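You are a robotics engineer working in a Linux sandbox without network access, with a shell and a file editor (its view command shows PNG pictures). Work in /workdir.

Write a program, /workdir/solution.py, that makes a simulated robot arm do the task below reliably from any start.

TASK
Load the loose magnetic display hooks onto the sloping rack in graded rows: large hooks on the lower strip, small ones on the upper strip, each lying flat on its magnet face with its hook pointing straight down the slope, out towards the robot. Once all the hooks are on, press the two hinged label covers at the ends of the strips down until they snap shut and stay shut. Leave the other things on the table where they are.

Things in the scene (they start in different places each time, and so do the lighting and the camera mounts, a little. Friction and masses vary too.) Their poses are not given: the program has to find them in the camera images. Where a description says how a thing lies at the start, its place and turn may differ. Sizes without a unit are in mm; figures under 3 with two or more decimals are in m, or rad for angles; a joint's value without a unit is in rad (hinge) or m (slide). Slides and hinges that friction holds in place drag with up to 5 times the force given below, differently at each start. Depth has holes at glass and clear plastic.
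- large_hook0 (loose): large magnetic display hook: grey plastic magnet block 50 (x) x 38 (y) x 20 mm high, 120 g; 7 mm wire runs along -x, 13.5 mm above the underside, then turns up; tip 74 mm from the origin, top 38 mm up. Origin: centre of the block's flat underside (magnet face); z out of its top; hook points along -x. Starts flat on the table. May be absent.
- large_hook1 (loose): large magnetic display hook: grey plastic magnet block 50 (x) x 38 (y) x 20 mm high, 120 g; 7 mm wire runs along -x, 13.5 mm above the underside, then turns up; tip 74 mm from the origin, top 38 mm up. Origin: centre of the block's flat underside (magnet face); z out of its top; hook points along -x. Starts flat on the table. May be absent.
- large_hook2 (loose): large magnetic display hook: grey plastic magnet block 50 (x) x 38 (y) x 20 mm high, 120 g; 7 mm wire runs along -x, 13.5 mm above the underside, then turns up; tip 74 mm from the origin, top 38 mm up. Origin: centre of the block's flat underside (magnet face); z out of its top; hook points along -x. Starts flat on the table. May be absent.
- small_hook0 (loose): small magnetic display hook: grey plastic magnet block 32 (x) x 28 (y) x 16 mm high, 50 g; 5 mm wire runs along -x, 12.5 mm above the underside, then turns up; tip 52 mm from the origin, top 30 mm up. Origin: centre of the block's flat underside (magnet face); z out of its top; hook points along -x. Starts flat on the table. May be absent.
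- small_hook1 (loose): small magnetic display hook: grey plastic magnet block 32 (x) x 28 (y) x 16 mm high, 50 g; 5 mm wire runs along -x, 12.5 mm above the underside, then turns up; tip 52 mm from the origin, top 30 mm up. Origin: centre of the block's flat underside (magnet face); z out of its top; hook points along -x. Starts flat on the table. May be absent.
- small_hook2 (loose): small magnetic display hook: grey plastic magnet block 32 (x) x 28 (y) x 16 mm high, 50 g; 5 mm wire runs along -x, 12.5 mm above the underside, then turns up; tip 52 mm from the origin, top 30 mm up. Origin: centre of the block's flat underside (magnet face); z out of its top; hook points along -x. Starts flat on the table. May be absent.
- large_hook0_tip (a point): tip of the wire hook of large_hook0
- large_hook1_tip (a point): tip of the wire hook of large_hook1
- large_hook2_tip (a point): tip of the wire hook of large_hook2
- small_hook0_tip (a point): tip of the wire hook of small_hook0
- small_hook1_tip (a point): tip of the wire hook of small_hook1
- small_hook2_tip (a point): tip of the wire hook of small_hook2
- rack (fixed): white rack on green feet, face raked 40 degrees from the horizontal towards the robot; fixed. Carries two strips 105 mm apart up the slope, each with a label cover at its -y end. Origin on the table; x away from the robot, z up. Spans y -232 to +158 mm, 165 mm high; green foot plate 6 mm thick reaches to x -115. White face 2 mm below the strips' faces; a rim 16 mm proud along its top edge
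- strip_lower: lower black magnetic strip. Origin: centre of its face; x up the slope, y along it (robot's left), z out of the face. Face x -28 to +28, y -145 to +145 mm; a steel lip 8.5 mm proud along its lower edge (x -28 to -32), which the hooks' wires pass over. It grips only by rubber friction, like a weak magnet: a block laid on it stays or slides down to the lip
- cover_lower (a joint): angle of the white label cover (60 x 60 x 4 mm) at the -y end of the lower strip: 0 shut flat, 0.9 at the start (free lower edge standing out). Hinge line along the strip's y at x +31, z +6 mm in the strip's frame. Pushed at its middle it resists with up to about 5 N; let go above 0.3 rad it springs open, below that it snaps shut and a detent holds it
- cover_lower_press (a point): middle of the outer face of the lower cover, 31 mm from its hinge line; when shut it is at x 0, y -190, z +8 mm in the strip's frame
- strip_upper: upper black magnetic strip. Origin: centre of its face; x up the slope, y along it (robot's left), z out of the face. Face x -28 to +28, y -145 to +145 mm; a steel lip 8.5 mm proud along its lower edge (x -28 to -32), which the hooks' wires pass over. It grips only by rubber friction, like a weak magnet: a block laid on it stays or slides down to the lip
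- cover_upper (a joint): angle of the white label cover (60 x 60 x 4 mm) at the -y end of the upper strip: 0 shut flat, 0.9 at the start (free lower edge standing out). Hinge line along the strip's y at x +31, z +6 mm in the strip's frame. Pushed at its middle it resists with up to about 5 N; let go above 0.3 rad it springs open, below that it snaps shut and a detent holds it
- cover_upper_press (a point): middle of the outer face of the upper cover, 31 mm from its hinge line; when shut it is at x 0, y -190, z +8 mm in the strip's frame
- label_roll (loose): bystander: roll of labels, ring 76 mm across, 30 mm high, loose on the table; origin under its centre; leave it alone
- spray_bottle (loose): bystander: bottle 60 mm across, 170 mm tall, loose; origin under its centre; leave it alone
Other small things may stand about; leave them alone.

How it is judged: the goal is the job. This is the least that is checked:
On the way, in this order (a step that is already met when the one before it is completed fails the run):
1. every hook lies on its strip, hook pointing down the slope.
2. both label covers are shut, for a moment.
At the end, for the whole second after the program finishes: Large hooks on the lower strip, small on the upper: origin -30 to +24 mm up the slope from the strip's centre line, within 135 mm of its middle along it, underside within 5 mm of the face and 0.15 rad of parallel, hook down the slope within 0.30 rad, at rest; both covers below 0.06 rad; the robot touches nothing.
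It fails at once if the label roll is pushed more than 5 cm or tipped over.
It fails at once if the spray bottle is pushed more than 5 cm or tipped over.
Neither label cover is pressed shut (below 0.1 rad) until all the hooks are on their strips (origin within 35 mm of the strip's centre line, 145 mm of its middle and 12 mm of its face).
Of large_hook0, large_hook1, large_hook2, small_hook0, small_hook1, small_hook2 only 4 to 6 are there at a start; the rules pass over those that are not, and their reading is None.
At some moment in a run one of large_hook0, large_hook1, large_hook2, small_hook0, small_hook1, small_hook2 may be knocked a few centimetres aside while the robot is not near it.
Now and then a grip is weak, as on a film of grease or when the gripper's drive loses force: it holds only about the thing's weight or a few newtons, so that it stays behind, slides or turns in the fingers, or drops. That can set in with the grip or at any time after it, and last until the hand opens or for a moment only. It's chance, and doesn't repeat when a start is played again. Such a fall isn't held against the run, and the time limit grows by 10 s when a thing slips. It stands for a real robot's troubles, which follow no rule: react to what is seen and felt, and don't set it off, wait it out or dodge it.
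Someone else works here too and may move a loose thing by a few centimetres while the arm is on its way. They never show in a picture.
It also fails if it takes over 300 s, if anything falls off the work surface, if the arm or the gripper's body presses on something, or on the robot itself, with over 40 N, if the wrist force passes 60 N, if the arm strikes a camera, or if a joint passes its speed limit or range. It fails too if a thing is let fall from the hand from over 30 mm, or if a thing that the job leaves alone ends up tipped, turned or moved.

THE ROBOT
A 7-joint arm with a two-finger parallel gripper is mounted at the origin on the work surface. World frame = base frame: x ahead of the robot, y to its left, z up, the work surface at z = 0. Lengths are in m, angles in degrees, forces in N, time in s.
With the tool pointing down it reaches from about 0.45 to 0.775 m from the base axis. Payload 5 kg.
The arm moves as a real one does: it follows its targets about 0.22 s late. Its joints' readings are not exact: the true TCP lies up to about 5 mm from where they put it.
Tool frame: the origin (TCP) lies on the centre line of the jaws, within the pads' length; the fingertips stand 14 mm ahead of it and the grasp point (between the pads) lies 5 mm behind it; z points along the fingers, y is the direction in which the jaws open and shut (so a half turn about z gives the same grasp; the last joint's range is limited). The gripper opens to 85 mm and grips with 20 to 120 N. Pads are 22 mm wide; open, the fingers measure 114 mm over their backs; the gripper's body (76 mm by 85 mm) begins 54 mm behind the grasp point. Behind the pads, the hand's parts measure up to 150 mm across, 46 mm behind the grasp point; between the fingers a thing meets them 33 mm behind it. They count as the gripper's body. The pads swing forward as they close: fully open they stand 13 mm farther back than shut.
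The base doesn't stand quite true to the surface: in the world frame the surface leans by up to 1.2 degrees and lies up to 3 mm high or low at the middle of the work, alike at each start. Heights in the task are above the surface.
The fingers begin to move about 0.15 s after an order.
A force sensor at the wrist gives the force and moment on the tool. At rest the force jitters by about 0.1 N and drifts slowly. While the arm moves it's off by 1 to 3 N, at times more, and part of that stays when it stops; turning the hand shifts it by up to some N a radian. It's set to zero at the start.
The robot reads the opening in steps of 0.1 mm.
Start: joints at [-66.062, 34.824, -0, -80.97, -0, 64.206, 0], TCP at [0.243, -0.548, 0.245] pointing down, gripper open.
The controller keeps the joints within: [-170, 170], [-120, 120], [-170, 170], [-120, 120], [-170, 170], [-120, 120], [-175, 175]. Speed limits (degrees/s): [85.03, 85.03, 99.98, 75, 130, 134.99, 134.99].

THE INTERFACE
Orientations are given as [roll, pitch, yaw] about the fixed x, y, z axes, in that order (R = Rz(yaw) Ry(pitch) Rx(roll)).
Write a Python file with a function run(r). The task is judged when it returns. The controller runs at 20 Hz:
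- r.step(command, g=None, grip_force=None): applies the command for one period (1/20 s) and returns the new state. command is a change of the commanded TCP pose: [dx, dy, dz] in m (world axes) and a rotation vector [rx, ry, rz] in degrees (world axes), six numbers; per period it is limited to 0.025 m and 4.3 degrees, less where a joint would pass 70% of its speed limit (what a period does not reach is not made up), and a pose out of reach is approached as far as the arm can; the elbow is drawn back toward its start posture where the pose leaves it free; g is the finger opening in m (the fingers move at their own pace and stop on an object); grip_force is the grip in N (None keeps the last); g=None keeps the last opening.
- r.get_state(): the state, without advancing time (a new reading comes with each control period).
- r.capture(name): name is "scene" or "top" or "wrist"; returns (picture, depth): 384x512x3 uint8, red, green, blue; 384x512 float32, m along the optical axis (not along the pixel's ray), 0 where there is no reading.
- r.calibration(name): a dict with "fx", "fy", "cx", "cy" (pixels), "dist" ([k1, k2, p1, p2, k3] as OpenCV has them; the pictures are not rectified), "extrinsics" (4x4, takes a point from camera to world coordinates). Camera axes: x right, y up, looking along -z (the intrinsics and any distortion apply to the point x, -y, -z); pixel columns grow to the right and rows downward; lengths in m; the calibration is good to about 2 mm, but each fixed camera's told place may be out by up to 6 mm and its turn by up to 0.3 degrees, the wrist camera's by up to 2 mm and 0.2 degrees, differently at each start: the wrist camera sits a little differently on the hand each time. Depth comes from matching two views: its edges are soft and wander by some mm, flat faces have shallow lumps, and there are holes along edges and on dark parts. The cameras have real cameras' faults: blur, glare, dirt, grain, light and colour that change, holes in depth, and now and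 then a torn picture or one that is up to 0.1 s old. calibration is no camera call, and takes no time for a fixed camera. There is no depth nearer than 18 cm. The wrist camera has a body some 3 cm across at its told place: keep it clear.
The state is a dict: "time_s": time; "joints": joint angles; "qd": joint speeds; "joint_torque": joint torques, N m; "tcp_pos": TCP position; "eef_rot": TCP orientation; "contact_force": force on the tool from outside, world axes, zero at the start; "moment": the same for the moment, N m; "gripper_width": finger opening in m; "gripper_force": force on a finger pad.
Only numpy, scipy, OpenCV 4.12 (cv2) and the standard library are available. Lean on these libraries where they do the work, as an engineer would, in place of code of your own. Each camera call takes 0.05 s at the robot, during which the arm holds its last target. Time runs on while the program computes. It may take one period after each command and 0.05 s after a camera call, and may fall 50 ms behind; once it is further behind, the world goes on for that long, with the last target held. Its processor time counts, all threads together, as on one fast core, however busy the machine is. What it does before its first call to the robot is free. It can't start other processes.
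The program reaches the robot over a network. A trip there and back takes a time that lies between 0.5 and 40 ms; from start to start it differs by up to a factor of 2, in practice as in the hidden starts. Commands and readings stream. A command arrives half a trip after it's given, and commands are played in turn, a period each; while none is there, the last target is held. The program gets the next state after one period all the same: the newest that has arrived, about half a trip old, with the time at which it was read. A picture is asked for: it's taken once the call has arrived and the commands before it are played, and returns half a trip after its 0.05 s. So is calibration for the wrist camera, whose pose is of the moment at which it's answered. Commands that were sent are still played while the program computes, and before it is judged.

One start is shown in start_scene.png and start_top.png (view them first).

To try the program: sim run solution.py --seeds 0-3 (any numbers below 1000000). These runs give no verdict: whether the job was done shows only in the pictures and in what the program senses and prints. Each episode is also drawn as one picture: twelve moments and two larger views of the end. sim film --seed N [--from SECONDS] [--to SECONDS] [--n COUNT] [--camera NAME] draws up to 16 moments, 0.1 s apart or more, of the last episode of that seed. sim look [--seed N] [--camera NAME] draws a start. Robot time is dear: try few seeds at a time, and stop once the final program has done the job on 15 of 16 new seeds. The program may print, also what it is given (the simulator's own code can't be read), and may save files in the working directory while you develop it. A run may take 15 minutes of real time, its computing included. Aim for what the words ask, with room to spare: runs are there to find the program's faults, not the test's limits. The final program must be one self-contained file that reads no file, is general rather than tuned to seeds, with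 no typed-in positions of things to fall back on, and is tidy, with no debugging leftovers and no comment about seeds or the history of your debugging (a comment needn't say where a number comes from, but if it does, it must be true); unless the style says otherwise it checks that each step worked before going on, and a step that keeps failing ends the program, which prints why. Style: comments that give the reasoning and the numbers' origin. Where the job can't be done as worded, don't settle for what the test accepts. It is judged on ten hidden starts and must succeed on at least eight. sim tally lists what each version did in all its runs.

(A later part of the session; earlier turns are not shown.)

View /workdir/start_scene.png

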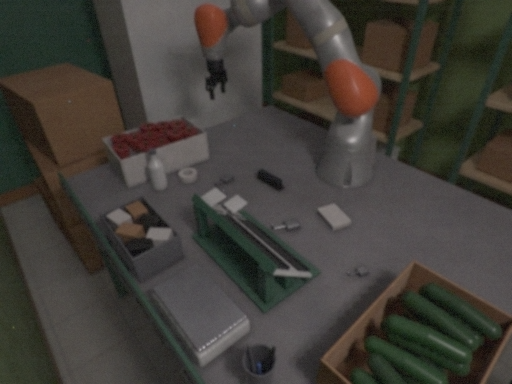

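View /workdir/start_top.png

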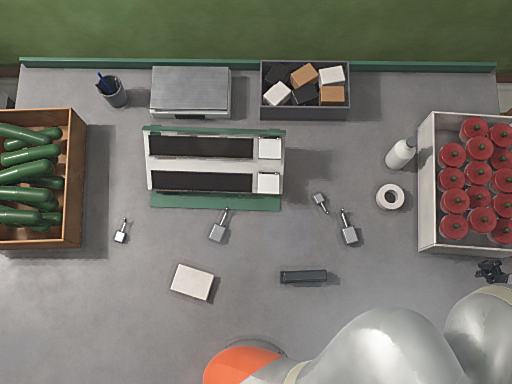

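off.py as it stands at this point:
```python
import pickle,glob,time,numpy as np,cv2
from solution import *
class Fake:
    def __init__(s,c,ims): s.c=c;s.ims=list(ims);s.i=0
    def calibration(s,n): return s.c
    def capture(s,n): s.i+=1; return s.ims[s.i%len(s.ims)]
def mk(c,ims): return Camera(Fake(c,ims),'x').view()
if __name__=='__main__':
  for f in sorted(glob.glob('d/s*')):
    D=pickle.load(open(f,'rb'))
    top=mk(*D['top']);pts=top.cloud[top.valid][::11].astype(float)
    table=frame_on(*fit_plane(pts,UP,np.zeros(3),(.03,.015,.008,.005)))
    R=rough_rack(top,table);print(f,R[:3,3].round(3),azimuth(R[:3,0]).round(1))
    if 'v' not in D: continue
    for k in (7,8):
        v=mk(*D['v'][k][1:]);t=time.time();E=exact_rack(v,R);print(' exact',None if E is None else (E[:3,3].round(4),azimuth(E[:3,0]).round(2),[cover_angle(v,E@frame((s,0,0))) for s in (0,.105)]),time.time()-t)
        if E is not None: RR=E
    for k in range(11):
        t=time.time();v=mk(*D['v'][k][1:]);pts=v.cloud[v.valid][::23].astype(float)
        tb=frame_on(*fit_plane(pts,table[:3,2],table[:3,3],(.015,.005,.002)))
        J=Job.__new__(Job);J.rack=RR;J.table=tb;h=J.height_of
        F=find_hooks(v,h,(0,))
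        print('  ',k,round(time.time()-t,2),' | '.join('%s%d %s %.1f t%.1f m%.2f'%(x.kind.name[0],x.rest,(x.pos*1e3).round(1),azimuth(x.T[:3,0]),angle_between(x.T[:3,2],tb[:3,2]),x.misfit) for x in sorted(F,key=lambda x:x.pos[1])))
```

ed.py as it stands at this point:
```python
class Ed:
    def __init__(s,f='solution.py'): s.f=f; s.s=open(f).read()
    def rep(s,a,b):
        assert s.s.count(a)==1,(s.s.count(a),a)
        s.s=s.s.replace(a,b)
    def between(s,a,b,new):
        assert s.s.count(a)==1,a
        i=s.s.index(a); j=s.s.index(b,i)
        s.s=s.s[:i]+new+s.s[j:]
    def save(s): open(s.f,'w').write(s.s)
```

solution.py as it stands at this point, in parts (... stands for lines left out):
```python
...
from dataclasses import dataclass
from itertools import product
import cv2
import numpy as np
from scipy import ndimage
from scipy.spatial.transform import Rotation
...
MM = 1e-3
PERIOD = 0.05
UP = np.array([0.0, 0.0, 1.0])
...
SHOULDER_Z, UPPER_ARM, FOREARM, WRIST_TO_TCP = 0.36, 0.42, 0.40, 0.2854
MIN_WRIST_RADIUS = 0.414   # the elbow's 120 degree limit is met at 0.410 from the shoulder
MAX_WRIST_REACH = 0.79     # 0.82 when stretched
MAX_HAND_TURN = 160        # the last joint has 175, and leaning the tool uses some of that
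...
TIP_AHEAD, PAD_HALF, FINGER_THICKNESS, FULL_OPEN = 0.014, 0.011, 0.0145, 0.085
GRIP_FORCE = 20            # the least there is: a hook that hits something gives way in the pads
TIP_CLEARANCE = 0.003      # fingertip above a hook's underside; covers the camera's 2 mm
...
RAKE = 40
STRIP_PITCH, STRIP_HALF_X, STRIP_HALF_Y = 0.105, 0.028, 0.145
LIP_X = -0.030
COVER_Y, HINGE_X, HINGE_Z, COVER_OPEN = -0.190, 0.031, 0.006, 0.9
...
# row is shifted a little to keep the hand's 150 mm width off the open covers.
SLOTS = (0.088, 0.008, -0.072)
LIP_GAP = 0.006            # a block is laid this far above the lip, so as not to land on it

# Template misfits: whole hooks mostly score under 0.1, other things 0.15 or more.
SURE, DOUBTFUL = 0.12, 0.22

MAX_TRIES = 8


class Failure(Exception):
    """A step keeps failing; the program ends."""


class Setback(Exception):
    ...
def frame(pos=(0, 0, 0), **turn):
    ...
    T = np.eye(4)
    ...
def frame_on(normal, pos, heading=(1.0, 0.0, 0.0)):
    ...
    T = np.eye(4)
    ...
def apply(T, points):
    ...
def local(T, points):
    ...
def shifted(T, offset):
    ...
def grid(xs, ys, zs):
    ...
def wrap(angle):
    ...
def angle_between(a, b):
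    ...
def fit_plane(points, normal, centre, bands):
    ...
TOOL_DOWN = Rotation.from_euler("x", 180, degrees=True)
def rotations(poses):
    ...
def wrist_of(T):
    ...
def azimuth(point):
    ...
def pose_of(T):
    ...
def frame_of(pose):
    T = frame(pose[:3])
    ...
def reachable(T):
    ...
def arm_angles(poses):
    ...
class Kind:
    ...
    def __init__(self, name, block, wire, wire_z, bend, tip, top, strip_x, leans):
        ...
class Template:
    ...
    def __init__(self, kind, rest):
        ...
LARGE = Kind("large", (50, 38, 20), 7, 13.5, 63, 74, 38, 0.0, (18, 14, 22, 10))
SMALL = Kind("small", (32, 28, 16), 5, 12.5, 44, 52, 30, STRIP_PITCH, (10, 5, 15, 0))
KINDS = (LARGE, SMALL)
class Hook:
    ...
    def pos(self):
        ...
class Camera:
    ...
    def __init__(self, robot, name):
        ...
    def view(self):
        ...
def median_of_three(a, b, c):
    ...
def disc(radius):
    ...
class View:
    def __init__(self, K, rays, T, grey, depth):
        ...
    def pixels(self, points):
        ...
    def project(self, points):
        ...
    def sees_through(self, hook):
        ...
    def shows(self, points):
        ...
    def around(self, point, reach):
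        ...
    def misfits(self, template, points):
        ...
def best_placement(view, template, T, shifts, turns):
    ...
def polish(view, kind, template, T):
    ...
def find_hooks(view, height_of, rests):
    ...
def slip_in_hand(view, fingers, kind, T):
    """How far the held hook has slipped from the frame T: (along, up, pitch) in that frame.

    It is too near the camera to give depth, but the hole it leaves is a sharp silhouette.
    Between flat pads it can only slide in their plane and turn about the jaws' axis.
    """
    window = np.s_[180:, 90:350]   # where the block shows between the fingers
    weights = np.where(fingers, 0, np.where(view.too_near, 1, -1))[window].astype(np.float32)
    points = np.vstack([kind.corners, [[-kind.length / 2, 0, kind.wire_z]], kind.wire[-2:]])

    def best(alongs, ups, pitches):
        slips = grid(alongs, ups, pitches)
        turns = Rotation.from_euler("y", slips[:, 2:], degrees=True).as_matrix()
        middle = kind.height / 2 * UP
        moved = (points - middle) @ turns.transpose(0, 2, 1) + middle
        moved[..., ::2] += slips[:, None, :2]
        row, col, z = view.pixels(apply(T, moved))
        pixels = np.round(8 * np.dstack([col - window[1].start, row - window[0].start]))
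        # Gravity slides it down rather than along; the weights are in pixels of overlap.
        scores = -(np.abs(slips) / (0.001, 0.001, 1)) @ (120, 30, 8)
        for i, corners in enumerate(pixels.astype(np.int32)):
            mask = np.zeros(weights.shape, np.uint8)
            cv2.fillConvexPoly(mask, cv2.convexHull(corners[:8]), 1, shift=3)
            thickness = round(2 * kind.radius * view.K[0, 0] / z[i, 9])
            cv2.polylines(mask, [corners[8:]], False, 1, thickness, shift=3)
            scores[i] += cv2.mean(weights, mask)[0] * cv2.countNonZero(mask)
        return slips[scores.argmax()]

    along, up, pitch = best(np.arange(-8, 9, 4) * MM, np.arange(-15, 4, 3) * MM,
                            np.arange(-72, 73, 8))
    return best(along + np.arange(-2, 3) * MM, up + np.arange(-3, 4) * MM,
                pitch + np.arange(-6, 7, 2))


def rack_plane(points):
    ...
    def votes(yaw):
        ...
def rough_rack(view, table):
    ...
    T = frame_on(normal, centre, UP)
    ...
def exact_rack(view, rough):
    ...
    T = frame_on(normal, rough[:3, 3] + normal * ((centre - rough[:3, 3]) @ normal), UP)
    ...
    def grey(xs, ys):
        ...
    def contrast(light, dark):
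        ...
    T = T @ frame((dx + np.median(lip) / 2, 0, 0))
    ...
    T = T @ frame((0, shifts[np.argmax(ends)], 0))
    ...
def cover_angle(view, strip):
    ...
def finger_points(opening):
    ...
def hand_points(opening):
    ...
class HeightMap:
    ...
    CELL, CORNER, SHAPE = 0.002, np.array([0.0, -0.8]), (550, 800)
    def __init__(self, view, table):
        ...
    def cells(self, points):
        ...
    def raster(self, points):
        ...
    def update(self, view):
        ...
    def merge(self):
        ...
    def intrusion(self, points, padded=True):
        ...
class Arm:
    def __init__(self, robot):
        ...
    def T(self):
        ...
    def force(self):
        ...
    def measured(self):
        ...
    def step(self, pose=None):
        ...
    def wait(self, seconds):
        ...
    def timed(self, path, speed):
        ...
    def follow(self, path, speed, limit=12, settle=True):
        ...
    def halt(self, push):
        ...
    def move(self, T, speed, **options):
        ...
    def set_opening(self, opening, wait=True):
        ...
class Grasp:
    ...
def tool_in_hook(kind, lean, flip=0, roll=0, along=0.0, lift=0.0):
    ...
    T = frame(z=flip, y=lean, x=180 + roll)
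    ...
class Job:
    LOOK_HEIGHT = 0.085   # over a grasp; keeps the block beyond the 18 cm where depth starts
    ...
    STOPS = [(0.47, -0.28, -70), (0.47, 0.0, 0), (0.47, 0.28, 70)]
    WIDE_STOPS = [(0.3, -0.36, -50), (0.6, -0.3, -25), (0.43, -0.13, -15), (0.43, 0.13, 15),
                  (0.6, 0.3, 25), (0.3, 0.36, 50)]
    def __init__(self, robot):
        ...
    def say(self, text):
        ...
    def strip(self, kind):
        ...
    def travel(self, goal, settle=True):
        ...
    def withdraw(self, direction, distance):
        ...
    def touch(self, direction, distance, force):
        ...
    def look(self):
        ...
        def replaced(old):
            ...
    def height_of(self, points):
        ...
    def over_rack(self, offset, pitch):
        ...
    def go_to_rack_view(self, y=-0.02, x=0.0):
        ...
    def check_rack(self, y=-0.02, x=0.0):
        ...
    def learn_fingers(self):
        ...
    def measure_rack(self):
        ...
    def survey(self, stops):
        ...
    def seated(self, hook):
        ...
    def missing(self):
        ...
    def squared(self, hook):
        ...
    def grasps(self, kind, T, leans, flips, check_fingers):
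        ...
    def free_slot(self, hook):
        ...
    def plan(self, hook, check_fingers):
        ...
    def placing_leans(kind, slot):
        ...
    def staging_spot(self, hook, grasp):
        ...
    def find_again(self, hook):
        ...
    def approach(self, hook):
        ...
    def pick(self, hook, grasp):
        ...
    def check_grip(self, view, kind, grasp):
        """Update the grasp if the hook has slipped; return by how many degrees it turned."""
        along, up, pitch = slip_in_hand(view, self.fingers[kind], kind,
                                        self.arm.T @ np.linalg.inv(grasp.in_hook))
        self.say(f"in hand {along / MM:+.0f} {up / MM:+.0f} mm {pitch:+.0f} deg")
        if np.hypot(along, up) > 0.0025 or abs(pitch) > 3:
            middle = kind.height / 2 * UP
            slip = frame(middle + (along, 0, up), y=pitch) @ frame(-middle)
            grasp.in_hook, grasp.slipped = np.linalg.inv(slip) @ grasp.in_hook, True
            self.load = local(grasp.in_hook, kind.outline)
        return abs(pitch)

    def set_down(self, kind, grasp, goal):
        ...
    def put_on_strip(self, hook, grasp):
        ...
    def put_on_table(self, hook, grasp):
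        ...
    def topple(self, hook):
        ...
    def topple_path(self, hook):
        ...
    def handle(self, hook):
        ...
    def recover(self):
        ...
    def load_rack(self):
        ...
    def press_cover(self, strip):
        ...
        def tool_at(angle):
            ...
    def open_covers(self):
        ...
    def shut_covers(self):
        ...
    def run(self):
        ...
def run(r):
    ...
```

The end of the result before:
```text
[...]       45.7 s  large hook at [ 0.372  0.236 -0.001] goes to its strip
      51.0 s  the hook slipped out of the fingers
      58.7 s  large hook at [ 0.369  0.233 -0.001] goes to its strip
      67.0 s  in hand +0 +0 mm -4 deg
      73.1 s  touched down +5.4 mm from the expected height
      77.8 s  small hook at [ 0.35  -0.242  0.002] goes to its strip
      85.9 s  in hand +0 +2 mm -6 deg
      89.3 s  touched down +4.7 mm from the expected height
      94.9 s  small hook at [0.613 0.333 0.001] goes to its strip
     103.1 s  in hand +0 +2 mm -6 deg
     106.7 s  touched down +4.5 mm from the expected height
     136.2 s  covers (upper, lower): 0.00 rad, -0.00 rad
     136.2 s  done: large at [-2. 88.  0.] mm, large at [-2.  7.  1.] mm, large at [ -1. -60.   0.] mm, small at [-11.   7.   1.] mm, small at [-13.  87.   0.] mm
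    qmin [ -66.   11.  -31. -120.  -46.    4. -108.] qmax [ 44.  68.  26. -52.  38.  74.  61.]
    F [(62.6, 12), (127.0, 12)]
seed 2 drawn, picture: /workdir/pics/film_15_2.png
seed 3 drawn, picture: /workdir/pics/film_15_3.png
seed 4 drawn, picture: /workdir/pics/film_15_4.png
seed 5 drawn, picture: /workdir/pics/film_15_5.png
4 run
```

```bash
cd /workdir; cat > ut.py <<'E'
import pickle,glob,numpy as np,cv2
from solution import *
from off import mk
def pics(run):
    return sorted(glob.glob('d/run_%s/p*.pkl'%run))
def ld(f):
    t,n,c,rgb,d,st=pickle.load(open(f,'rb')); v=mk(c,[(rgb,(d/2e4).astype('f4'))]); v.rgb=rgb; v.t=t; v.st=st; v.raw=d/2e4; return v
def at(run,t): return ld(min(pics(run),key=lambda f:abs(float(f[-10:-4])-t)))
def tool(st):
    T=frame(st['tcp_pos']);T[:3,:3]=Rotation.from_euler('xyz',st['eef_rot'],degrees=True).as_matrix();return T
E
cat > v5.py <<'E'
from ut import *
out=[]
for run,t,kind,lean,flip in [('22378287',22,LARGE,0,0),('22378287',37.8,LARGE,18,0),('22378287',102.3,SMALL,10,0),('22378287',121.2,SMALL,10,0),('22378287',136.9,SMALL,10,0),('22378427',100.4,SMALL,10,0),('22378427',25.1,LARGE,18,0),('22378151',103.1,SMALL,10,0)]:
    v=at(run,t);T=tool(v.st)@np.linalg.inv(tool_in_hook(kind,lean,flip,0,-.002))
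    I=cv2.cvtColor(v.grey,cv2.COLOR_GRAY2BGR);I[v.too_near,0]=200
    I=cv2.resize(I[150:,90:350],None,fx=1.5,fy=1.5,interpolation=cv2.INTER_NEAREST)
    r,c,z=v.pixels(apply(T,kind.corners));P=np.c_[c-90+.5,r-150+.5]*1.5
    cv2.polylines(I,[cv2.convexHull(P.astype('i4'))],True,(0,255,255),1);out.append(I)
cv2.imwrite('a.png',np.vstack([np.hstack(out[:4]),np.hstack(out[4:])]))
E
python3 v5.py
```

View /workdir/a.png

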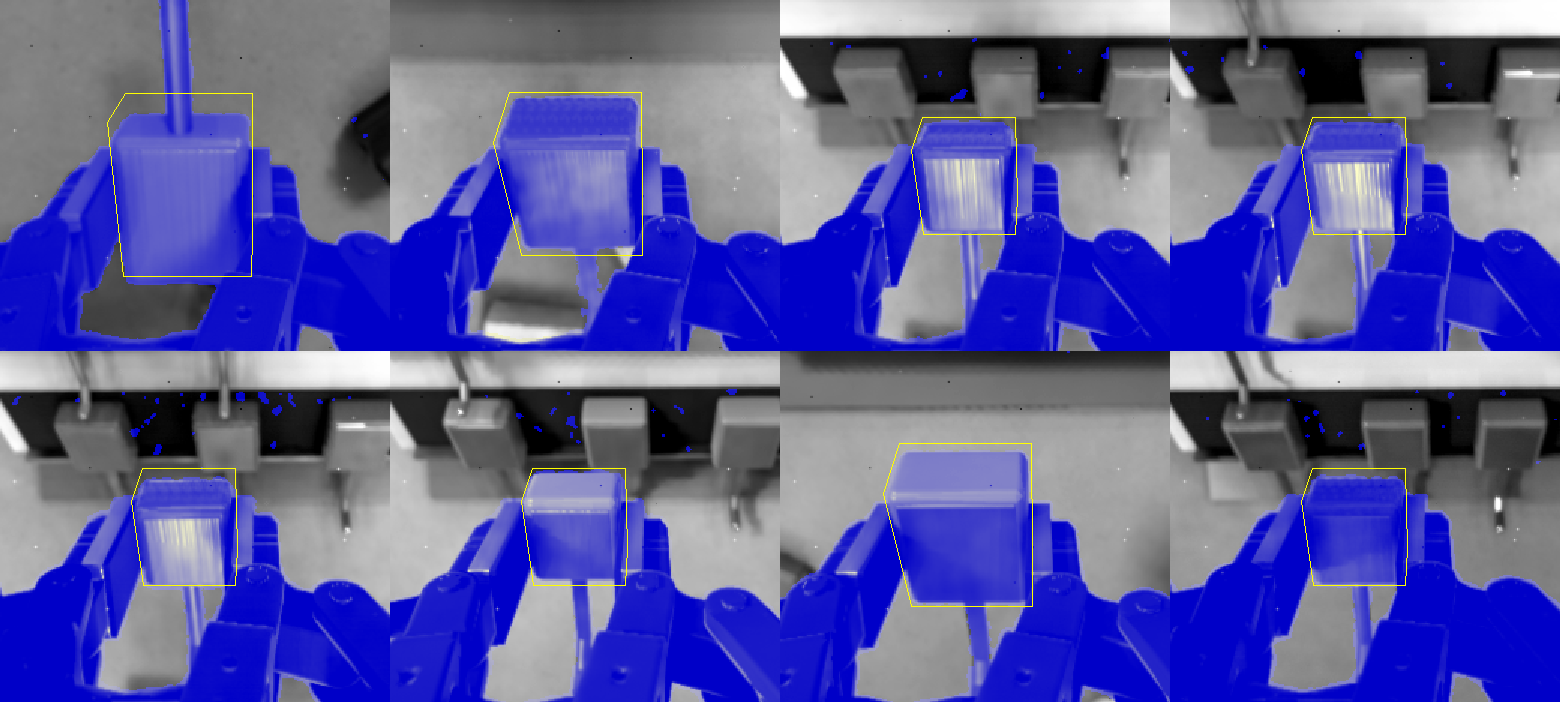

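```bash
cd /workdir; python3 - <<'E'
from ed import Ed
e=Ed();rep=e.rep
rep("    points = np.vstack([kind.corners, [[-kind.length / 2, 0, kind.wire_z]], kind.wire[-2:]])\n","""    middle = kind.height / 2 * UP
    corners = kind.corners - ROUNDING * np.sign(kind.corners - middle)
    points = np.vstack([corners, [[-kind.length / 2, 0, kind.wire_z]], kind.wire[-2:]])
""")
rep("""        middle = kind.height / 2 * UP
        moved =""","        moved =")
rep("for i, corners in enumerate(pixels.astype(np.int32)):","for i, drawn in enumerate(pixels.astype(np.int32)):")
rep("cv2.convexHull(corners[:8])","cv2.convexHull(drawn[:8])")
rep("[corners[8:]]","[drawn[8:]]")
rep("MAX_TRIES = 8","ROUNDING = 0.001\n\nMAX_TRIES = 8")
e.save()
E
cat > v6.py <<'E'
from ut import *
import solution,sys,time
lim=np.array([85.03, 85.03, 99.98, 75, 130, 134.99, 134.99])
for run in [d[6:] for d in sorted(glob.glob('d/run_*'))]:
    log=pickle.load(open('d/run_%s/log.pkl'%run,'rb'))
    qd=np.abs([s['qd'] for s,c,g in log])/lim;m=qd.max(1)
    for i in np.where((m==ndimage.maximum_filter1d(m,21))&(m>.56))[0]: print('  fast',log[i][0]['time_s'],qd[i].round(2),log[i][0]['joints'].round(),log[i][0]['tcp_pos'].round(3))
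    q4=np.array([s['joints'][3] for s,c,g in log])
    for i in np.where((q4==ndimage.minimum_filter1d(q4,41))&(q4<-119.3))[0]: print('  elbow',log[i][0]['time_s'],log[i][0]['joints'].round(1),log[i][0]['tcp_pos'].round(3))
    F={}
    for f in pics(run)[1:]:
        v=ld(f);w=v.st['gripper_width']
        if not .02<w<.04: continue
        kind=LARGE if w>.033 else SMALL
        if v.st['gripper_force']<5:
            if v.t<6: F[kind]=cv2.dilate(cv2.morphologyEx(v.too_near.astype('u1'),cv2.MORPH_OPEN,disc(4)),disc(2))>0
            continue
        st=[s for s,c,g in log if s['time_s']<v.t and s['gripper_force']<1][-1]
        lean=np.degrees(np.arcsin(tool(st)[2,0]))*-1
        flip=180 if v.too_near[150:190,170:250].mean()>.05 and v.too_near[150:190,170:250].mean()<.4 else 0
        lean=min((0,5,10,14,15,18,22,-10,20,-20),key=lambda l:abs(l-lean))
        T=tool(v.st)@np.linalg.inv(tool_in_hook(kind,lean,flip,0,-.002));o=[]
        for R in (.0007,.001,.0013,.0016):
            solution.ROUNDING=R;o.append(str((slip_in_hand(v,F[kind],kind,T)*(1e3,1e3,1)).round().astype(int)))
        print(run,v.t,kind.name,lean,flip,*o)
E
python3 v6.py
```

```text
  fast 68.6167 [0.67 0.16 0.52 0.09 0.15 0.37 0.3 ] [  -2.   31.   -9. -115.   28.   14.  -30.] [ 0.535 -0.083  0.121]
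  elbow 77.0667 [ -25.8   29.6  -19.3 -119.9   36.5   36.9   58.2] [ 0.346 -0.235  0.111]
22378151 22.9917 large 18 0 [0 2 0] [0 2 2] [0 1 4] [0 1 4]
22378151 37.7833 large 18 0 [0 2 0] [0 2 2] [0 2 2] [0 1 4]
22378151 66.9917 large 10 0 [ 0 -3  0] [ 0 -4  4] [ 0 -4  4] [ 0 -4  8]
22378151 85.9083 small 10 0 [0 2 0] [0 2 4] [0 1 2] [0 0 6]
22378151 103.0667 small 10 0 [0 2 0] [0 2 4] [0 2 4] [0 1 8]
22378260 41.2583 large 0 180 [0 2 2] [0 2 0] [0 2 0] [-1  3 -2]
22378260 58.0 large 18 0 [0 1 0] [0 1 0] [0 1 2] [0 1 2]
22378260 75.7083 large 0 0 [0 2 0] [0 1 2] [0 1 2] [0 2 2]
22378260 89.7417 large 18 0 [0 1 0] [0 1 2] [0 1 2] [0 1 6]
22378260 104.7417 large 0 0 [ 0  3 -4] [0 2 0] [0 1 4] [0 2 4]
22378260 118.4083 large 18 0 [ 0  2 -2] [0 1 0] [0 1 2] [0 1 4]
22378260 134.675 small 10 0 [0 1 0] [0 1 2] [0 0 0] [0 0 0]
22378260 163.55 small 10 0 [0 1 4] [0 1 2] [0 0 6] [0 0 8]
  fast 22.85 [0.59 0.15 0.42 0.02 0.28 0.16 0.37] [ -18.   37.  -22. -117.   39.   30.   83.] [ 0.37  -0.242  0.065]
  fast 104.4417 [0.69 0.39 0.68 0.14 0.   0.33 0.31] [  48.   41.  -31. -103.  -31.    8.   67.] [0.65  0.184 0.172]
  fast 109.0417 [0.47 0.17 0.67 0.05 0.11 0.16 0.3 ] [  46.   38.  -19. -104.  -15.    6.   36.] [0.595 0.292 0.161]
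  fast 127.15 [0.62 0.08 0.4  0.04 0.07 0.23 0.42] [  16.   34.   -8. -100.   -5.   23.   18.] [0.631 0.087 0.168]
22378287 22.0417 large 0 180 [0 2 6] [0 2 4] [0 2 2] [0 2 0]
22378287 37.8 large 18 0 [0 0 0] [ 0  0 -2] [ 0 -1  2] [ 0 -1  4]
22378287 54.2583 large 18 0 [0 0 0] [0 0 2] [0 0 2] [0 0 4]
22378287 71.6333 large 0 180 [0 0 4] [0 0 2] [0 0 2] [0 1 2]
22378287 85.7667 large 18 0 [0 0 0] [ 0 -1  2] [ 0 -1  4] [ 0 -1  6]
22378287 102.3333 small 5 0 [0 0 0] [0 0 0] [ 0  0 10] [ 0  0 10]
22378287 121.1917 small 10 0 [0 1 2] [0 0 6] [0 0 6] [0 0 8]
22378287 136.95 small 10 0 [ 0  3 -2] [0 3 0] [0 2 0] [0 2 4]
22378427 25.1333 large 18 0 [ 0  1 -2] [0 1 0] [0 1 2] [0 1 2]
22378427 39.425 large 18 0 [ 0  1 -2] [0 1 0] [0 1 2] [0 1 2]
22378427 54.0417 large 18 0 [0 0 0] [0 0 0] [0 0 2] [0 0 4]
22378427 71.3917 small 10 0 [0 1 0] [0 1 2] [0 0 6] [ 0  0 14]
22378427 100.4333 small 10 0 [0 0 0] [0 0 2] [0 0 6] [0 0 8]
```

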